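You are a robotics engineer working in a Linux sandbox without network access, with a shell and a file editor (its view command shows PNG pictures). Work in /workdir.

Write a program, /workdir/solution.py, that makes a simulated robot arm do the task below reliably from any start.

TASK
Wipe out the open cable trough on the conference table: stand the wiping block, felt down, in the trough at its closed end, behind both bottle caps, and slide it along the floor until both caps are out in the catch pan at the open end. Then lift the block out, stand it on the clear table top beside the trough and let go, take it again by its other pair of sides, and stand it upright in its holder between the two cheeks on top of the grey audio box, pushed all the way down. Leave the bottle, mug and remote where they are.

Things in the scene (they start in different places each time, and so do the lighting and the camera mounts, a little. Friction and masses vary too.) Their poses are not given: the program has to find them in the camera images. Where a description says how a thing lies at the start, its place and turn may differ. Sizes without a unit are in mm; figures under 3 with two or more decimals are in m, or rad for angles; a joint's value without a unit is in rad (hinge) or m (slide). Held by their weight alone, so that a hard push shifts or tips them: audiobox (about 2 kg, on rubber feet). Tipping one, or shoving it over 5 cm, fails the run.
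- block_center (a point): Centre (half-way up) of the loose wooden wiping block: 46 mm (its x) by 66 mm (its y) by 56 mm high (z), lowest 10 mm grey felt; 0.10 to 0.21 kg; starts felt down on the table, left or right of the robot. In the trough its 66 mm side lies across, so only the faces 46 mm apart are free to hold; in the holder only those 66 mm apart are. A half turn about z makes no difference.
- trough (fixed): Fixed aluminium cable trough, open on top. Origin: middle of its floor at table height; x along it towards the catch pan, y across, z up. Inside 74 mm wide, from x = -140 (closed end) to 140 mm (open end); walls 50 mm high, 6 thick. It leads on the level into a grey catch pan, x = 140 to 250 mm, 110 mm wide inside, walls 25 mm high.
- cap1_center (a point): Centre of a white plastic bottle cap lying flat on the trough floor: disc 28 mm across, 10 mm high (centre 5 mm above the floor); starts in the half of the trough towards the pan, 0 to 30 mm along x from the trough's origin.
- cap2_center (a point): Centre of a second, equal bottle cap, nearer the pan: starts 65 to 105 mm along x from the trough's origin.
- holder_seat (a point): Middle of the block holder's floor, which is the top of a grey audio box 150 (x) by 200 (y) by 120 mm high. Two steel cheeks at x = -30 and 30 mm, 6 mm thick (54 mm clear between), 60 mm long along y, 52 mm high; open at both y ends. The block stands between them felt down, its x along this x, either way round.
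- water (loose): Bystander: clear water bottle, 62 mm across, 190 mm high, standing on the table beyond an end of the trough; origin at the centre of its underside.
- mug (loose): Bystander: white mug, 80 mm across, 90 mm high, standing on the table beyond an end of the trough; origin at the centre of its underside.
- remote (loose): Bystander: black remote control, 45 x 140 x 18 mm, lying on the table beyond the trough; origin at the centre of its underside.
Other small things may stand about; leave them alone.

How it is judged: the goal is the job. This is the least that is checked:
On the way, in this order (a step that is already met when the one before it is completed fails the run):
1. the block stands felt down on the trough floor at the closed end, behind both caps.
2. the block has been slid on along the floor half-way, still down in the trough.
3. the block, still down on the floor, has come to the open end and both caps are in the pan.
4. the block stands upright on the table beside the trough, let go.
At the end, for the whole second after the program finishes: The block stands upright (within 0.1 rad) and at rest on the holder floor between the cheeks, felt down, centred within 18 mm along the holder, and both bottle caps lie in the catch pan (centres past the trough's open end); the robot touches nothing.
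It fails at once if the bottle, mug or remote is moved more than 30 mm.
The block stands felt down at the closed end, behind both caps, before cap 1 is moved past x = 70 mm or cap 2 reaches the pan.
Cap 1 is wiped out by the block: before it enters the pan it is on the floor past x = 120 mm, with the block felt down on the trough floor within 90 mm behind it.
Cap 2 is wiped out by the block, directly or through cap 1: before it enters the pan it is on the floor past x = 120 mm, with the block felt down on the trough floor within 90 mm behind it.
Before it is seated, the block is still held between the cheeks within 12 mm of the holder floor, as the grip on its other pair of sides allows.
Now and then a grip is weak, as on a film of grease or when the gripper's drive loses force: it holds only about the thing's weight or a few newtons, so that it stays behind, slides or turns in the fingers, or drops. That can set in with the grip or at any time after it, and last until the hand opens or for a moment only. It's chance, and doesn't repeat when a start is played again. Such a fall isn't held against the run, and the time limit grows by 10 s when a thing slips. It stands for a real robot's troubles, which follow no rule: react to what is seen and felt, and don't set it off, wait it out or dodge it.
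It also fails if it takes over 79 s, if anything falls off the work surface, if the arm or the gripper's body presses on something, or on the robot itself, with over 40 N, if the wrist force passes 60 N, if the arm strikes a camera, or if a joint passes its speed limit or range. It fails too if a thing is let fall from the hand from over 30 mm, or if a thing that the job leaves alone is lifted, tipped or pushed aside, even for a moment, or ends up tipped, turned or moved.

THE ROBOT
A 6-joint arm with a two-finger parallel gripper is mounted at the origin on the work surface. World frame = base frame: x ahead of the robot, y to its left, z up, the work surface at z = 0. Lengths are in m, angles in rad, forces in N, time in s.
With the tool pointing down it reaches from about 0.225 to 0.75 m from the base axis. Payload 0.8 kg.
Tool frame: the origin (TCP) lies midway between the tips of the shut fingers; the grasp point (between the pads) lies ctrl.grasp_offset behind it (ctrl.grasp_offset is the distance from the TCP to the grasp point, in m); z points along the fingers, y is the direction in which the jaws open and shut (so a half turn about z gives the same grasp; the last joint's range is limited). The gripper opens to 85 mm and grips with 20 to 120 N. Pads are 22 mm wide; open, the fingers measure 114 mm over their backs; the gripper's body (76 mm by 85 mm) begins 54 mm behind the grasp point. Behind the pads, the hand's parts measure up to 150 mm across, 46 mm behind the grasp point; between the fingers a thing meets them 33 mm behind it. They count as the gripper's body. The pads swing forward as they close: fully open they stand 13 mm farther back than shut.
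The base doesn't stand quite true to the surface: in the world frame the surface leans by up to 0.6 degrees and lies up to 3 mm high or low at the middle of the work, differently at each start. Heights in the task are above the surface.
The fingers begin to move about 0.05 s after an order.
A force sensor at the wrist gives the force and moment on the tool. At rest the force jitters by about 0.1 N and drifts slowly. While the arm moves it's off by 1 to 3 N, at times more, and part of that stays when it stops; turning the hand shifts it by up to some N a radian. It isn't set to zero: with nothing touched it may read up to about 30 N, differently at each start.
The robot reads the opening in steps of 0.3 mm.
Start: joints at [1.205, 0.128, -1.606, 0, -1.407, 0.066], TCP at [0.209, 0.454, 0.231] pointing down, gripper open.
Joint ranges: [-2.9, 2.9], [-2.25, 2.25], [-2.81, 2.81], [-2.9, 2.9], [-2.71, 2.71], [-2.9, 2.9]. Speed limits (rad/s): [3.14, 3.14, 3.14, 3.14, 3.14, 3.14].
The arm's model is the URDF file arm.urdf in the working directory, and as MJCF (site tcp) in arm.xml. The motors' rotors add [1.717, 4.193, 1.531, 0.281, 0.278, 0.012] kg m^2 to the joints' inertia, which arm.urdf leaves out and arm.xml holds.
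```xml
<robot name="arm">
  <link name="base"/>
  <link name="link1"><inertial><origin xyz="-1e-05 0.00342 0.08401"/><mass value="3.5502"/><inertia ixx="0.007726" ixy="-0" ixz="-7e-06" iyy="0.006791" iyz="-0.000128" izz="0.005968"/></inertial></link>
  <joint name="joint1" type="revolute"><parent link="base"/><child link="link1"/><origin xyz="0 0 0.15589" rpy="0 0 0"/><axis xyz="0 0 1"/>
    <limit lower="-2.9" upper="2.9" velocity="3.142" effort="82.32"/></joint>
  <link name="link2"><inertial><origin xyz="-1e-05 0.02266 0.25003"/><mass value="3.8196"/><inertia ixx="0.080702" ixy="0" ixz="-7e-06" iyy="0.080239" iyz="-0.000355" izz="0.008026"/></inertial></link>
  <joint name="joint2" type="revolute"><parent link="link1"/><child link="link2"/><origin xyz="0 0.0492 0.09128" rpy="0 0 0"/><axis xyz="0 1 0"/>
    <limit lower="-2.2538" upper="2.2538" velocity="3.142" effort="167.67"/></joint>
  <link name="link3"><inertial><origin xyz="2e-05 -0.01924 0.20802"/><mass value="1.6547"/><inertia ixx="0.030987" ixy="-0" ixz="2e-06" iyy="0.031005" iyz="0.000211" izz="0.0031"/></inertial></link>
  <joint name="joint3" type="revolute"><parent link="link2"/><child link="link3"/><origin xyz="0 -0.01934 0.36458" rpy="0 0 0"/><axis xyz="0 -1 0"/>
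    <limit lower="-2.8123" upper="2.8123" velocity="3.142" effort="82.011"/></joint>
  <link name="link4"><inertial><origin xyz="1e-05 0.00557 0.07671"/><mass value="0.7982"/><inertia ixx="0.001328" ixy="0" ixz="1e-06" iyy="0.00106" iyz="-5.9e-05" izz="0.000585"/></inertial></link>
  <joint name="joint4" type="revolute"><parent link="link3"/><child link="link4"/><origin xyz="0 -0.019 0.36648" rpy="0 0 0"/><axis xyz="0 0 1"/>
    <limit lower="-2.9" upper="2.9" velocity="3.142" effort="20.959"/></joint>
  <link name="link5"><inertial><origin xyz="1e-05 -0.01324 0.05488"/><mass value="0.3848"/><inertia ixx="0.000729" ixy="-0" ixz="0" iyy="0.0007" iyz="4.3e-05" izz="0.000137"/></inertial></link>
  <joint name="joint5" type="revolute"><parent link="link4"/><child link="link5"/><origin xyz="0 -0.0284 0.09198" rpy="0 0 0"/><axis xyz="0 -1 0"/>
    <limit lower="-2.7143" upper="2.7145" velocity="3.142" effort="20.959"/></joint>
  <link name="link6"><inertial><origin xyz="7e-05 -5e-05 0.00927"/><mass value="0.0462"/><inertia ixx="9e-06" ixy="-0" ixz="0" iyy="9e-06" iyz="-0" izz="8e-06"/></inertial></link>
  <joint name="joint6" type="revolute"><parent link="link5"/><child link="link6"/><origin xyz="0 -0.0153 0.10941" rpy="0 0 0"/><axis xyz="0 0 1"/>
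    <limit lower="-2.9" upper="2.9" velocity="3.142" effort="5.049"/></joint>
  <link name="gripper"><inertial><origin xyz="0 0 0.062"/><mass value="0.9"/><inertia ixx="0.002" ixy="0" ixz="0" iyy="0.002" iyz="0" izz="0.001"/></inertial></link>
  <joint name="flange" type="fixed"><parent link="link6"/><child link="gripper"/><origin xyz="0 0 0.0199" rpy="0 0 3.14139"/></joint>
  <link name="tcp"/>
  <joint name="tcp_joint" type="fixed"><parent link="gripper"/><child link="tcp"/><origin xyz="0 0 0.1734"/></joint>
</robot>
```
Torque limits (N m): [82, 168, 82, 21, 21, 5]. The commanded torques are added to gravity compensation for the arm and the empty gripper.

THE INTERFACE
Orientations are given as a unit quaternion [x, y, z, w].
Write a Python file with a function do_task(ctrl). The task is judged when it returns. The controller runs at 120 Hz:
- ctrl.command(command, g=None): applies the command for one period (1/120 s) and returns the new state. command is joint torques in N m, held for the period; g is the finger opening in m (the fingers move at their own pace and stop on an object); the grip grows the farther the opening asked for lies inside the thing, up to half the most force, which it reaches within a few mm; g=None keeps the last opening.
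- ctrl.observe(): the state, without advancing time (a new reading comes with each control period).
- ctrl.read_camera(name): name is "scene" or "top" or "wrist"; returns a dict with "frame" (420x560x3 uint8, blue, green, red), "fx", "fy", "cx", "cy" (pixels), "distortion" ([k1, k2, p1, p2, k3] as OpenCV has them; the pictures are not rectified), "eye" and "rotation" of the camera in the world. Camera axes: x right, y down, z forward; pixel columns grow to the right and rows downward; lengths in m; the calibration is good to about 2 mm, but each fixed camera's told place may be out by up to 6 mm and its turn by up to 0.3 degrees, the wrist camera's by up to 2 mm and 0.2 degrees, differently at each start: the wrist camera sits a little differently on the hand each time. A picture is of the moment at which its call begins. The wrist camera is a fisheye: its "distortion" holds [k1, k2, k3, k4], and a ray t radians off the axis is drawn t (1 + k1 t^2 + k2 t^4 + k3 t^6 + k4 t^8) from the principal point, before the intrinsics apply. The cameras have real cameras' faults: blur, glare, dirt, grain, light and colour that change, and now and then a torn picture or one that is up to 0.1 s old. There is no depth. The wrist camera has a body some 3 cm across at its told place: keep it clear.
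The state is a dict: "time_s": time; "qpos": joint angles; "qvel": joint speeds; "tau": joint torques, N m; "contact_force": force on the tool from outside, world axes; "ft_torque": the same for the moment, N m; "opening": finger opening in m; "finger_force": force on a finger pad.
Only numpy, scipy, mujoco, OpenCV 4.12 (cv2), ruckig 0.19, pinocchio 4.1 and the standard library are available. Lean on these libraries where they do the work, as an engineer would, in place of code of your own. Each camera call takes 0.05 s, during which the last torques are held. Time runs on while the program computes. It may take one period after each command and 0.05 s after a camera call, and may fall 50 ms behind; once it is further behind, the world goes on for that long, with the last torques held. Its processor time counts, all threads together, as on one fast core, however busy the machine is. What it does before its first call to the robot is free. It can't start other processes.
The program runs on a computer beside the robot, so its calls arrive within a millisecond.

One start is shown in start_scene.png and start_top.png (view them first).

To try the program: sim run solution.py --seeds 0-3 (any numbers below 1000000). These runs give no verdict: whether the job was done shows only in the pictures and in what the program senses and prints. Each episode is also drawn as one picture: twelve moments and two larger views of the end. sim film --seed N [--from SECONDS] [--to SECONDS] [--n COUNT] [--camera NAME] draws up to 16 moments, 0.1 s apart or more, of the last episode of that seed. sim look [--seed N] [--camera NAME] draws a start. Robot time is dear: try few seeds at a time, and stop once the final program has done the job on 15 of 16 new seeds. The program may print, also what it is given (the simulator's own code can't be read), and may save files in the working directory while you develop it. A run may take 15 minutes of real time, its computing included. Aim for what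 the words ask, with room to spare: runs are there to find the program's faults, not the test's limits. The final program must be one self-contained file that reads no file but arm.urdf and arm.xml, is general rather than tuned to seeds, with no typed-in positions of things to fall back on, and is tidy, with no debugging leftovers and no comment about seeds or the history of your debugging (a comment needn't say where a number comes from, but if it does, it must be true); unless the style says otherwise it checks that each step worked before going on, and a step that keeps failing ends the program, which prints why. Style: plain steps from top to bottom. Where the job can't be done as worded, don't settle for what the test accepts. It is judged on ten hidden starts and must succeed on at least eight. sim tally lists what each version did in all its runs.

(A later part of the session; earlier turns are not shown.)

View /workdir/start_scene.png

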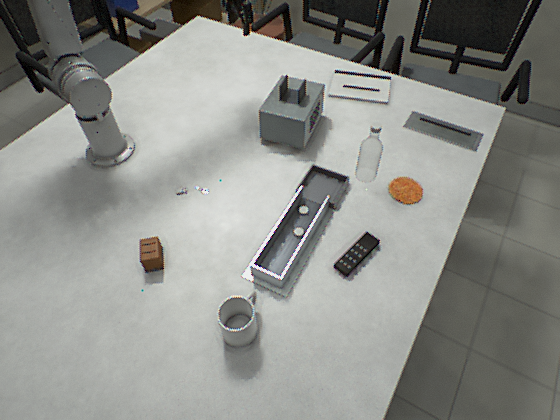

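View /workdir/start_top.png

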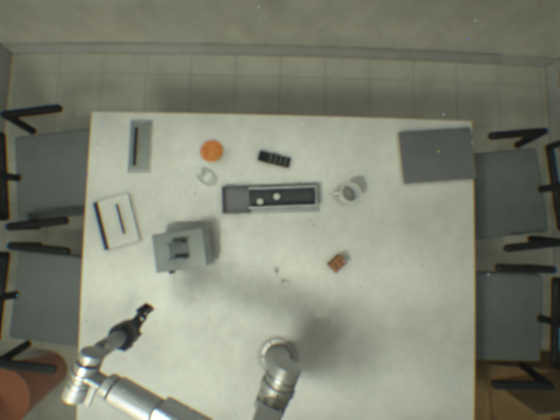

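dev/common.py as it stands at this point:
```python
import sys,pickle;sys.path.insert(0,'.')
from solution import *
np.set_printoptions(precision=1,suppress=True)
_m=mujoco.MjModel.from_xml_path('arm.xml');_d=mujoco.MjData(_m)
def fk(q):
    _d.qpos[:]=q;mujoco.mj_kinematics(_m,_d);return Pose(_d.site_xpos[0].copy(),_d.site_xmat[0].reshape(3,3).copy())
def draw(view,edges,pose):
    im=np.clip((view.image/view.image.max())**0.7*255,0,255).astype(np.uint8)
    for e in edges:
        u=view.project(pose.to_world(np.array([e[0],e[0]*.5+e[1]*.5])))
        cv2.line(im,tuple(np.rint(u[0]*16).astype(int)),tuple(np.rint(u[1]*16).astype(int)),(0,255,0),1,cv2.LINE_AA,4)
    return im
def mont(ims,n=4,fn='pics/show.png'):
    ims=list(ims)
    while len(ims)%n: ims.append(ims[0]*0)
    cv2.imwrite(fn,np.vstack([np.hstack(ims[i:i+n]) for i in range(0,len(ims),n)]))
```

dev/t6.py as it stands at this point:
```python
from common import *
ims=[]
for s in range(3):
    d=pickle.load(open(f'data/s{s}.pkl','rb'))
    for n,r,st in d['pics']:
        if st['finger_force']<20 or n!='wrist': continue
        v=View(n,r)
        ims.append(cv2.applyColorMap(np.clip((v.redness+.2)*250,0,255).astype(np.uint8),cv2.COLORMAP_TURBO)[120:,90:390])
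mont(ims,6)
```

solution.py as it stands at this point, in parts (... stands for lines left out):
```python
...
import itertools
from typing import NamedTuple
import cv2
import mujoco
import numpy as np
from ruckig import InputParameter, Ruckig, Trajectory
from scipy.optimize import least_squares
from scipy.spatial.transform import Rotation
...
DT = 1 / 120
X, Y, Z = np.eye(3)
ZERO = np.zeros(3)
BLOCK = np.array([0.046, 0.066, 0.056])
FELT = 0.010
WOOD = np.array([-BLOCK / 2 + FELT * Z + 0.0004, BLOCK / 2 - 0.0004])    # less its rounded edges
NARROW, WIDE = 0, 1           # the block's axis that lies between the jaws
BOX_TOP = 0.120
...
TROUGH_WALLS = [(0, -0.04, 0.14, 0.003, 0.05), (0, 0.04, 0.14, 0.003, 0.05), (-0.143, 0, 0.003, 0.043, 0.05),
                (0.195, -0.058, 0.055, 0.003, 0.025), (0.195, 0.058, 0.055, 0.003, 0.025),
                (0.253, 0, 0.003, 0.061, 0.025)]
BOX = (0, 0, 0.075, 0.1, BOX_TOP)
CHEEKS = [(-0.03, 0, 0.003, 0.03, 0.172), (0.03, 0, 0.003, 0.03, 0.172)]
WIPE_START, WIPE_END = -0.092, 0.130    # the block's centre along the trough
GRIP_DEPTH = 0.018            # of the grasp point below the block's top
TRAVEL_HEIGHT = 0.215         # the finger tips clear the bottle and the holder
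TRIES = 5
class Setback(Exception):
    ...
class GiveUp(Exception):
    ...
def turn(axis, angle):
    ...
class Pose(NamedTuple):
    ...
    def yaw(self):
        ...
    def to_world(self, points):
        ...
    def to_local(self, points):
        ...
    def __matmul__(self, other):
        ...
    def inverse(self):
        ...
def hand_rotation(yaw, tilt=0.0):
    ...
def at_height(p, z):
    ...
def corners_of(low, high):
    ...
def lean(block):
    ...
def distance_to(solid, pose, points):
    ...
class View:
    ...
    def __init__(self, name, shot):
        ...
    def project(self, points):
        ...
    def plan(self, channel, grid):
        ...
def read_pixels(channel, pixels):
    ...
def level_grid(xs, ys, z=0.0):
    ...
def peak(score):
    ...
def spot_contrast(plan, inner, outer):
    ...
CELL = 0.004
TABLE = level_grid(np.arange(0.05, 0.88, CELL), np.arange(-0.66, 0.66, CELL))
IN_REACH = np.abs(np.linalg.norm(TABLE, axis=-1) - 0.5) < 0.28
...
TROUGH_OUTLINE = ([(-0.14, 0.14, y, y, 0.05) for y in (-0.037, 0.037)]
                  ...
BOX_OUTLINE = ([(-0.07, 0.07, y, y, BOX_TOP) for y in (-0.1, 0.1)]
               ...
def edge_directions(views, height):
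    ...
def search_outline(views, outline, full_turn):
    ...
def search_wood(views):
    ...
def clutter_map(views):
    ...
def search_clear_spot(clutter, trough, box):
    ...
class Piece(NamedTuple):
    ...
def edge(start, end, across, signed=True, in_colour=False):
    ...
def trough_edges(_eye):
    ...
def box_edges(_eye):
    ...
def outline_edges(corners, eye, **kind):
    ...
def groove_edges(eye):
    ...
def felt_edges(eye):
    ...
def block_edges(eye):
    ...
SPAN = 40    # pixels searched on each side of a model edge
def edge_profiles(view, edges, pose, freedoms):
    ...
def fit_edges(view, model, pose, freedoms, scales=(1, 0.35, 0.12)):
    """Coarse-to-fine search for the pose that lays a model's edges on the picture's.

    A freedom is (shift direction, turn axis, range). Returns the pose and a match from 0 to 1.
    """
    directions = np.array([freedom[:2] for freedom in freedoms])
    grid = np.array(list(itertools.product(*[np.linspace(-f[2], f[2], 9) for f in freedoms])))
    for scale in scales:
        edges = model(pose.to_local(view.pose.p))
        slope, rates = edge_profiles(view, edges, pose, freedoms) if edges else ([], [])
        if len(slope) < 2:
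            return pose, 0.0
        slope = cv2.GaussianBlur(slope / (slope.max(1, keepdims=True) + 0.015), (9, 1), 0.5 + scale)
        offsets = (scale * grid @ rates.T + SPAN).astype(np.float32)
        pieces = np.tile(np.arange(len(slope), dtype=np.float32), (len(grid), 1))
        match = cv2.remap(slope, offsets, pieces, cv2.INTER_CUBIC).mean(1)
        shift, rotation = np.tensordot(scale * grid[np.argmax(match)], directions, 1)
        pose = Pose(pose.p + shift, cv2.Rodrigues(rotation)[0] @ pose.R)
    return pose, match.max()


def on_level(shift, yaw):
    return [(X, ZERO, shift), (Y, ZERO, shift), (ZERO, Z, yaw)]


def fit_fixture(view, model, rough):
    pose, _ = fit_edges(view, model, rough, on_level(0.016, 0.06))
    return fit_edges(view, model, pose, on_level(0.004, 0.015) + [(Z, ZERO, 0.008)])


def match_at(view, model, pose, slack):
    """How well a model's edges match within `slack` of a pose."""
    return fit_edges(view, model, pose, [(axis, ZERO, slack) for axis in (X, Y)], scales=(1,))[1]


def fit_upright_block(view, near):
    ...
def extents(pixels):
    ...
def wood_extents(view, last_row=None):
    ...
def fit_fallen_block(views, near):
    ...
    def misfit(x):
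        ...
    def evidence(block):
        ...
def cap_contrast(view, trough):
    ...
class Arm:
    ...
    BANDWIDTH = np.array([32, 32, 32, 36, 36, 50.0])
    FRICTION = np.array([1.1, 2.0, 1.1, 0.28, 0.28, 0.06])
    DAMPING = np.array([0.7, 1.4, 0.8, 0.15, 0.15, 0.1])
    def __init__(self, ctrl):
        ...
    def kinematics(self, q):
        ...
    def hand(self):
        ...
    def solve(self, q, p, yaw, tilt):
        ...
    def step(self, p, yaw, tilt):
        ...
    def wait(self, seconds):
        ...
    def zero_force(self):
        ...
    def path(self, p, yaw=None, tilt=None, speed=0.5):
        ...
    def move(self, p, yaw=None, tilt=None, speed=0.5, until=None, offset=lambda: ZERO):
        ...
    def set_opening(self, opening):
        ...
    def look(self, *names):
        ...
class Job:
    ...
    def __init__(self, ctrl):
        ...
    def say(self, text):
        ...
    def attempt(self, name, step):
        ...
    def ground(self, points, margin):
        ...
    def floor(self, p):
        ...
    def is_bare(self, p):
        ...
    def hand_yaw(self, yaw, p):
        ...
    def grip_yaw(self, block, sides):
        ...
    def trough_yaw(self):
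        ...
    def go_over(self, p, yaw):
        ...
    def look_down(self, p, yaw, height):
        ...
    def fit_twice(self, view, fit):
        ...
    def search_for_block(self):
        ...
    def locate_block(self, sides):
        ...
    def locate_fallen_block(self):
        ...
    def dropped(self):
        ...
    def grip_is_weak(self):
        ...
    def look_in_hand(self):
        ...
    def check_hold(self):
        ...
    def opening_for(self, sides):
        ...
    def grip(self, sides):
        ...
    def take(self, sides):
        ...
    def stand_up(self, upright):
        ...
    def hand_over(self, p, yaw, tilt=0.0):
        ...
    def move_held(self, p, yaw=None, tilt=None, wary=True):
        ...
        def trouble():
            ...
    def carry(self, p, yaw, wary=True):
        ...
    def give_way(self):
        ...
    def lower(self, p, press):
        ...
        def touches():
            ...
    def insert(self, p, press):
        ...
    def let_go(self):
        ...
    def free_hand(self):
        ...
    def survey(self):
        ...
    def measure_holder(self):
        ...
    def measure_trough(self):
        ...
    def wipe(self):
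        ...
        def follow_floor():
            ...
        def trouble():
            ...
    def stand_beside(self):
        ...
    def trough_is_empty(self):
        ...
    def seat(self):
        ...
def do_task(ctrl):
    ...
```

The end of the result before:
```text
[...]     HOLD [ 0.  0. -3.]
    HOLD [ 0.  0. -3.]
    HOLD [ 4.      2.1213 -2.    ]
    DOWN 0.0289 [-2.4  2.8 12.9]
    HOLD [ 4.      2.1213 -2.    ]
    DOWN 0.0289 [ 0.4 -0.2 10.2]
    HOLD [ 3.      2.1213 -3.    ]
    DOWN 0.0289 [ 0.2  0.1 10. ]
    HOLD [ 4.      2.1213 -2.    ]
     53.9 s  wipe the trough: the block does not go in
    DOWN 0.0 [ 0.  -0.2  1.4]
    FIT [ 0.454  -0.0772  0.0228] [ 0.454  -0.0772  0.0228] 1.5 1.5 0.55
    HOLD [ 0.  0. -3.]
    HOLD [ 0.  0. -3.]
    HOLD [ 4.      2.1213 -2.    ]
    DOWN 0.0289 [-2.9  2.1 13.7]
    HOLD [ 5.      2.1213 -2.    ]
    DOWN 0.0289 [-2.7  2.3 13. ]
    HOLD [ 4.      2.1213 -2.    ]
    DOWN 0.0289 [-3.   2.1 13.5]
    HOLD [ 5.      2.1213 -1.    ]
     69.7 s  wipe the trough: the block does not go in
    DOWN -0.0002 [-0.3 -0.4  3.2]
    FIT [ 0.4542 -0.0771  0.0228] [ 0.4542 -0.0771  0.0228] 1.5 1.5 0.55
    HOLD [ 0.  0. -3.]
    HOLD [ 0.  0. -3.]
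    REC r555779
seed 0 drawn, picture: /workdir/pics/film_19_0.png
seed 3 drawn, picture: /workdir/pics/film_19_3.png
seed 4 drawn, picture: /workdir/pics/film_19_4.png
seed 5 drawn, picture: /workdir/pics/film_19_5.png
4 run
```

```bash
cd /workdir; cat > dev/t6.py <<'E'
from common import *
ims=[]
d=pickle.load(open(f'data/s4.pkl','rb'))
for n,r,st in d['pics']:
    if st['finger_force']<20 or n!='wrist' or not (13<st['time_s']<18 or 27<st['time_s']<38): continue
    v=View(n,r)
    ims.append(np.vstack([draw(v,[],None)[120:,90:390],cv2.applyColorMap(np.clip((v.redness+.2)*250,0,255).astype(np.uint8),cv2.COLORMAP_TURBO)[120:,90:390]]))
mont(ims,6)
d=pickle.load(open(f'data/s5.pkl','rb'))
v=View(*d['pics'][4][:2])
rough=Pose(np.array([.606,-.132,0]),turn(Z,1.518))
p,m=fit_fixture(v,trough_edges,rough);print(p.p*1000,m)
cv2.imwrite('pics/plot.png',cv2.resize(np.vstack([draw(v,trough_edges(0),p)[:260],draw(v,trough_edges(0),rough)[:260]]),None,fx=2.5,fy=2.5,interpolation=cv2.INTER_CUBIC))
E
python dev/t6.py
```

View /workdir/pics/show.png

View /workdir/pics/plot.png

```text
[ 605.5 -155.5   -5.3] 0.5795107
```

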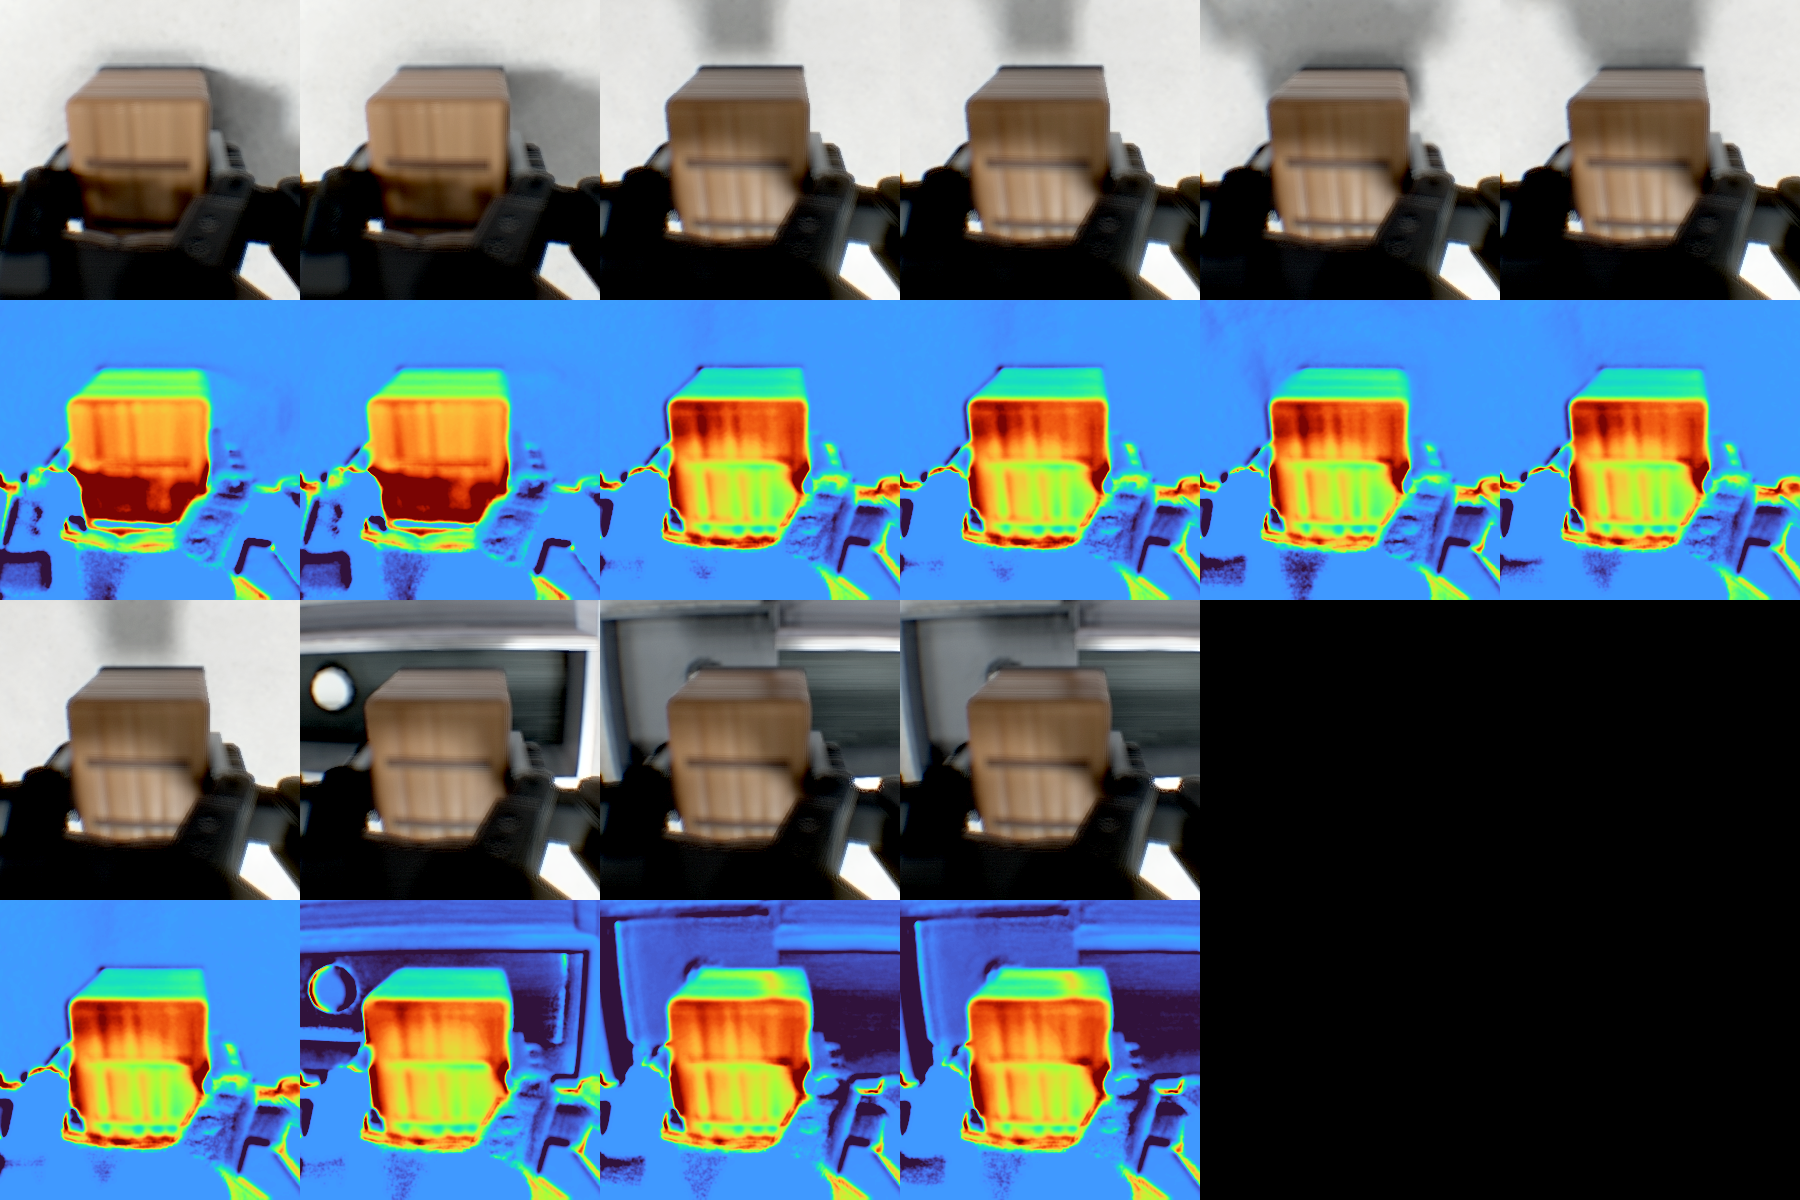

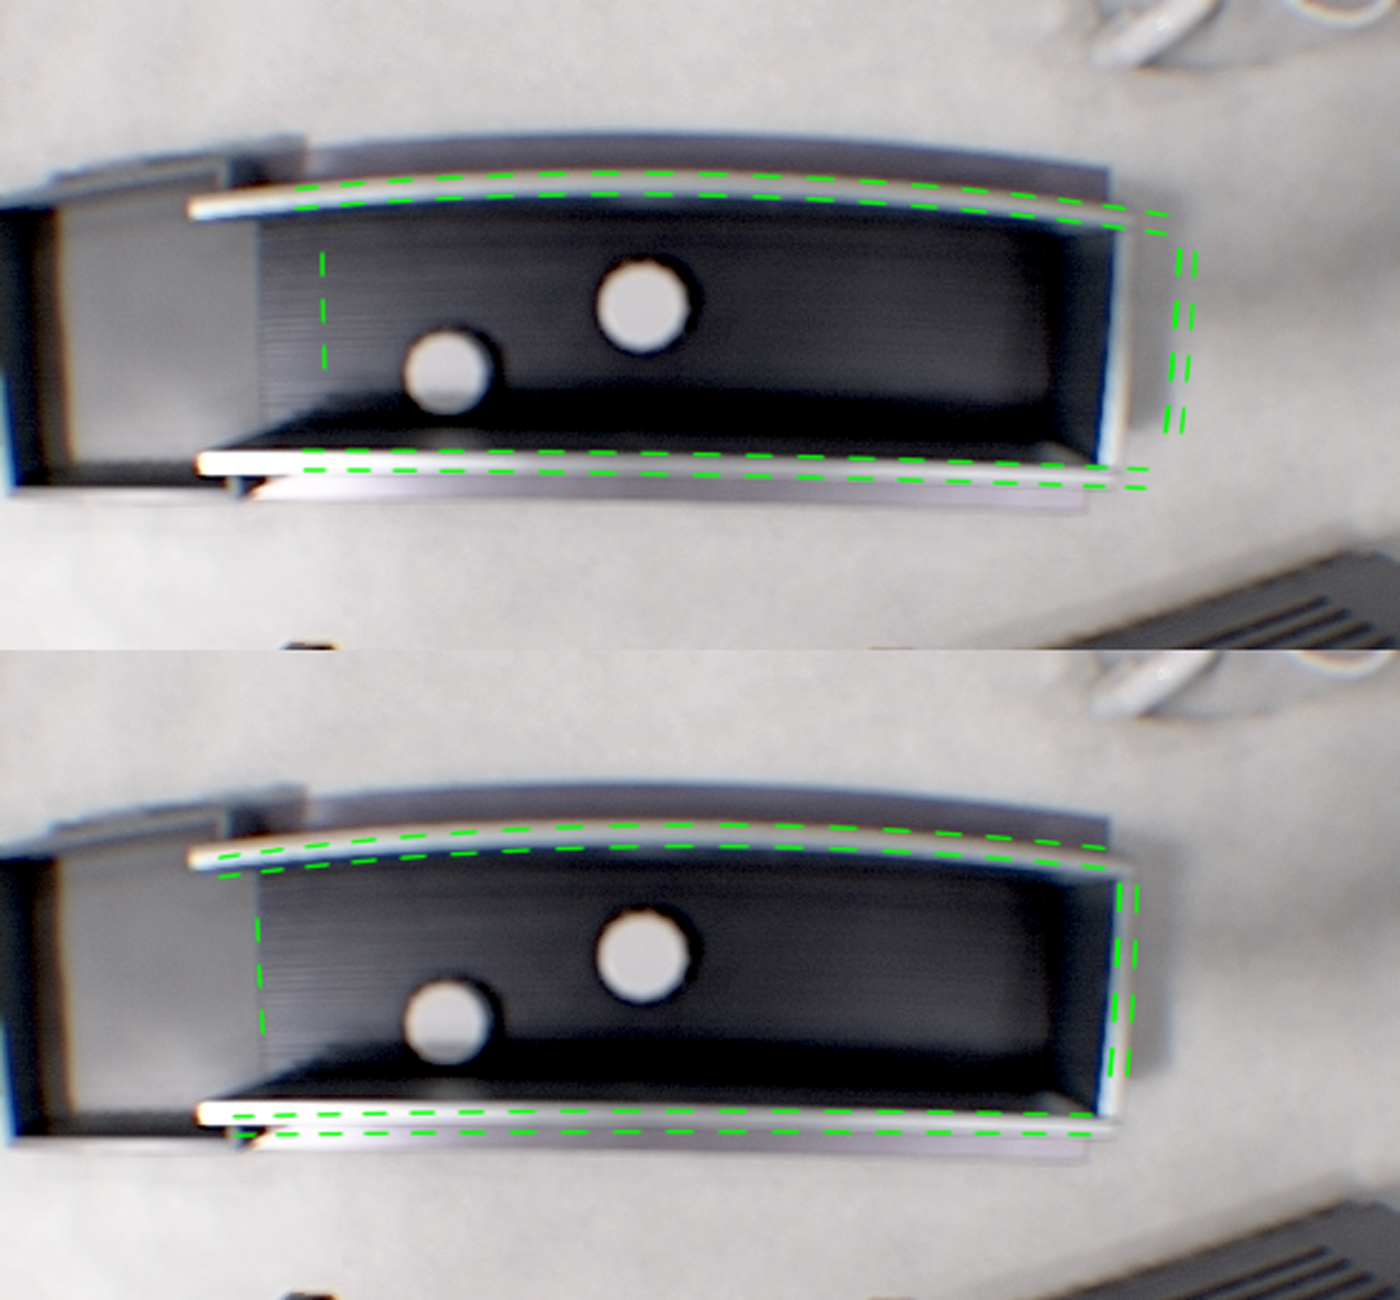

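```bash
cd /workdir; python - <<'E'
s=open('solution.py').read()
s=s.replace('''    grid = np.array(list(itertools.product(*[np.linspace(-f[2], f[2], 9) for f in freedoms])))
''','''    count = (41, 33, 15)[len(freedoms) - 1]
    grid = np.stack(np.meshgrid(*[np.linspace(-f[2], f[2], count) for f in freedoms]), -1).reshape(-1, len(freedoms))
''')
a=s.index('def fit_fixture'); b=s.index('def match_at')
s=s[:a]+'''def fit_fixture(view, model, pose):
    """Fit across and along in turn, since a long thing's sides would drown out its ends."""
    for shift, yaw in ((0.014, 0.05), (0.004, 0.015)):
        along, across = pose.R[:, 0], pose.R[:, 1]
        pose, _ = fit_edges(view, model, pose, [(across, ZERO, shift), (ZERO, Z, yaw)])
        pose, _ = fit_edges(view, model, pose, [(pose.R[:, 0], ZERO, shift)])
        pose, match = fit_edges(view, model, pose, [(along, ZERO, 0.003), (across, ZERO, 0.002), (Z, ZERO, 0.006)])
    return pose, match


'''+s[b:]
s=s.replace('''        along, across = pose.R[:, 0], pose.R[:, 1]
        pose, _ = fit_edges(view, model, pose, [(across, ZERO, shift), (ZERO, Z, yaw)])
        pose, _ = fit_edges(view, model, pose, [(pose.R[:, 0], ZERO, shift)])
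''','''        pose, _ = fit_edges(view, model, pose, [(pose.R[:, 1], ZERO, shift), (ZERO, Z, yaw)])
        along, across = pose.R[:, 0], pose.R[:, 1]
        pose, _ = fit_edges(view, model, pose, [(along, ZERO, shift)])
''')
open('solution.py','w').write(s)
E
cat > dev/t7.py <<'E'
from common import *
import time
rng=np.random.default_rng(0);ims=[]
for s in range(6):
    d=pickle.load(open(f'data/s{s}.pkl','rb'));P=d['pics']
    vs=[View(*p[:2]) for p in P[:2]]
    tr=search_outline(vs,TROUGH_OUTLINE,2*np.pi)[0];bx=search_outline(vs,BOX_OUTLINE,np.pi)[0]
    for name,model,rough,k in (('box',box_edges,bx,2),('trough',trough_edges,tr,4)):
        v=View(*P[k][:2]);res=[];t=time.process_time()
        for i in range(12):
            p,m=fit_fixture(v,model,Pose(rough.p+np.r_[rng.uniform(-.006,.006,2),0],turn(Z,rng.uniform(-.02,.02))@rough.R));res.append(np.r_[(p.p-rough.p)*1000,np.degrees(p.yaw),m*100])
        print(s,name,np.median(res,0),np.ptp(res,axis=0),round((time.process_time()-t)/12,3))
        if name=='box': box=p; ims.append(draw(v,model(0),p)[:260,100:440])
    if s!=5:
        v=View(*P[-1][:2]);b2,m=fit_fixture(v,box_edges,box);bl,m2=fit_upright_block(v,box.p+.148*Z)
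        print('   final box',(b2.p-box.p)*1000,m,'block',box.to_local(bl.p)*1000)
        ims.append(draw(v,box_edges(0)+block_edges(Z)*0,box)[:260,100:440])
    else: ims.append(ims[0]*0)
mont([cv2.resize(i,None,fx=1.4,fy=1.4,interpolation=cv2.INTER_CUBIC) for i in ims],4)
E
python dev/t7.py
cat > dev/t8.py <<'E'
from common import *
def sig(v,shift=(0,0)):
    r=np.roll(v.redness,shift,(0,1))
    wood=np.clip((r-np.median(r[:200]))/0.25,0,1)
    return [np.gradient(cv2.GaussianBlur(wood,(0,0),b),axis=a)[140:bot,l:380] for a,b,bot,l in ((0,2,235,130),(1,4,265,130))]
def cor(a,b): return [float((x*y).sum()/np.sqrt((x*x).sum()*(y*y).sum()+1e-12)) for x,y in zip(a,b)]
np.set_printoptions(precision=2)
for s in range(6):
    d=pickle.load(open(f'data/s{s}.pkl','rb'));ref=None;L=d['log'];tl=0;o=[]
    for n,r,st in d['pics']:
        if st['finger_force']<20 or n!='wrist': ref=None;continue
        v=View(n,r)
        if ref is None: ref=sig(v);o.append('\n  [%s %s %s]'%tuple(np.array(cor(ref,sig(v,sh))) for sh in((3,0),(6,0),(0,6))));continue
        o.append('%.1f:%s'%(st['time_s'],np.array(cor(ref,sig(v)))))
    print(s,*o)
E
python dev/t8.py
```

View /workdir/pics/show.png

```text
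0 box [  5.3   1.2  -3.6 168.4  40. ] [ 2.   1.   6.1  5.6 16.9] 0.087
0 trough [-0.5 -2.9  2.4 80.5 42.8] [0.1 0.2 0.4 0.1 0.3] 0.194
   final box [-0.  -0.   0.1] 0.39735413 block [ -2.1   0.3 148. ]
1 box [ -3.1   3.    0.2 178.5  55.5] [0.2 0.2 0.4 0.7 2.7] 0.089
1 trough [-0.8 -1.1 -1.3 99.  77.8] [0.2 0.3 0.4 0.1 0.3] 0.198
   final box [-0.1  0.1 -0.1] 0.56802225 block [ -1.1  -1.1 148. ]
2 box [-6.7 -2.6 -3.7  4.4 67.6] [ 0.2  1.1  3.8  3.4 21.4] 0.097
2 trough [-6.4 -6.  -4.  82.  68.8] [0.1 0.5 0.8 0.1 0.2] 0.213
   final box [ 0.   0.2 -0.2] 0.6903097 block [  3.1  -0.7 148. ]
3 box [-7.3  3.8 -2.2 16.  51.7] [0.2 0.2 0.7 0.2 0.4] 0.104
3 trough [-6.5  2.6 -3.1 91.4 72.6] [0.2 0.3 0.7 0.1 0.5] 0.228
   final box [-0.2  0.   0.2] 0.54109406 block [  2.5   0.2 148. ]
4 box [  6.1  -2.4   1.  175.7  66.4] [0.2 0.2 0.2 0.1 0.4] 0.104
4 trough [ 5.2 -1.1  1.  81.7 71.8] [0.2 0.3 0.6 0.1 0.6] 0.222
   final box [ 0.2 -0.1 -0.1] 0.6571261 block [ -2.8  -0.4 148. ]
5 box [-2.5 -1.6 -5.8 11.7 69.4] [ 0.6  1.4  3.2  5.4 33.4] 0.113
5 trough [ 1.2  0.2 -4.6 85.8 70.9] [0.2 0.4 0.6 0.1 0.4] 0.218
0 
  [[0.66 0.99] [0.17 0.95] [0.88 0.63]] 10.7:[0.98 0.98] 12.9:[0.92 0.96] 14.0:[0.96 0.94] 19.7:[0.95 0.94] 
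  [[0.62 0.97] [0.1 0.9] [0.91 0.66]] 31.0:[0.97 0.8 ] 32.6:[0.98 0.98]
1 
  [[0.68 0.99] [0.24 0.95] [0.9  0.64]] 10.9:[0.99 1.  ] 12.7:[0.88 0.94] 13.4:[0.79 0.95] 14.4:[0.95 0.95] 16.6:[0.1 0.9] 20.4:[0.12 0.86] 21.1:[0.88 0.89] 22.2:[0.79 0.95] 
  [[0.71 0.97] [0.26 0.89] [0.92 0.69]] 31.2:[0.88 0.94] 33.0:[0.95 0.92]
2 
  [[0.69 0.98] [0.22 0.94] [0.87 0.62]] 13.1:[1. 1.] 14.7:[0.88 0.99] 15.3:[0.84 0.97] 16.4:[0.89 0.88] 18.6:[0.11 0.74] 22.4:[0.11 0.77] 23.1:[0.92 0.91] 24.2:[0.84 0.97] 
  [[0.67 0.97] [0.19 0.89] [0.92 0.68]] 33.4:[0.99 0.93] 34.9:[0.99 0.99]
3 
  [[0.72 0.99] [0.28 0.95] [0.89 0.63]] 9.9:[0.99 1.  ] 11.8:[0.96 0.99] 12.9:[0.85 0.84] 18.4:[0.92 0.95] 
  [[0.7  0.97] [0.2  0.89] [0.92 0.7 ]] 29.6:[0.96 0.91] 31.5:[0.9  0.89]
4 
  [[0.73 0.99] [0.28 0.95] [0.89 0.66]] 
  [[0.74 0.99] [0.29 0.95] [0.89 0.66]] 15.2:[0.98 0.99] 17.4:[0.81 0.93] 17.6:[0.8  0.93] 
  [[0.66 0.99] [0.17 0.97] [0.94 0.63]] 
  [[0.65 0.99] [0.17 0.97] [0.94 0.62]] 29.4:[0.94 0.98] 30.2:[0.92 0.98] 31.3:[0.86 0.77] 36.9:[0.85 0.92] 37.0:[0.85 0.92] 
  [[0.64 0.99] [0.17 0.97] [0.94 0.62]] 45.5:[0.94 0.98] 
  [[0.69 0.97] [0.23 0.89] [0.94 0.7 ]] 57.7:[0.98 0.89] 59.2:[0.96 0.96]
5 
  [[0.71 0.98] [0.26 0.93] [0.85 0.65]] 13.2:[0.99 0.98] 15.5:[0.94 0.88] 16.7:[0.91 0.87] 18.2:[0.9  0.86] 20.0:[0.91 0.88] 21.8:[0.91 0.85] 
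  [[0.68 0.98] [0.22 0.93] [0.86 0.65]] 30.6:[0.92 0.99] 31.5:[0.91 0.98] 32.7:[0.84 0.87] 34.2:[0.83 0.87] 36.0:[0.84 0.88] 37.8:[0.84 0.86] 
  [[0.68 0.98] [0.22 0.94] [0.86 0.65]] 46.5:[0.93 0.99] 47.3:[0.92 0.98] 48.5:[0.84 0.87] 50.1:[0.84 0.87] 51.8:[0.83 0.9 ] 53.6:[0.83 0.87] 
  [[0.67 0.98] [0.21 0.94] [0.86 0.65]] 62.3:[0.91 0.99] 63.1:[0.91 0.98] 64.3:[0.83 0.87] 65.9:[0.84 0.86] 67.6:[0.83 0.88] 69.5:[0.84 0.85] 
  [[0.67 0.98] [0.21 0.94] [0.86 0.65]] 78.1:[0.92 0.99] 78.9:[0.91 0.98]
```

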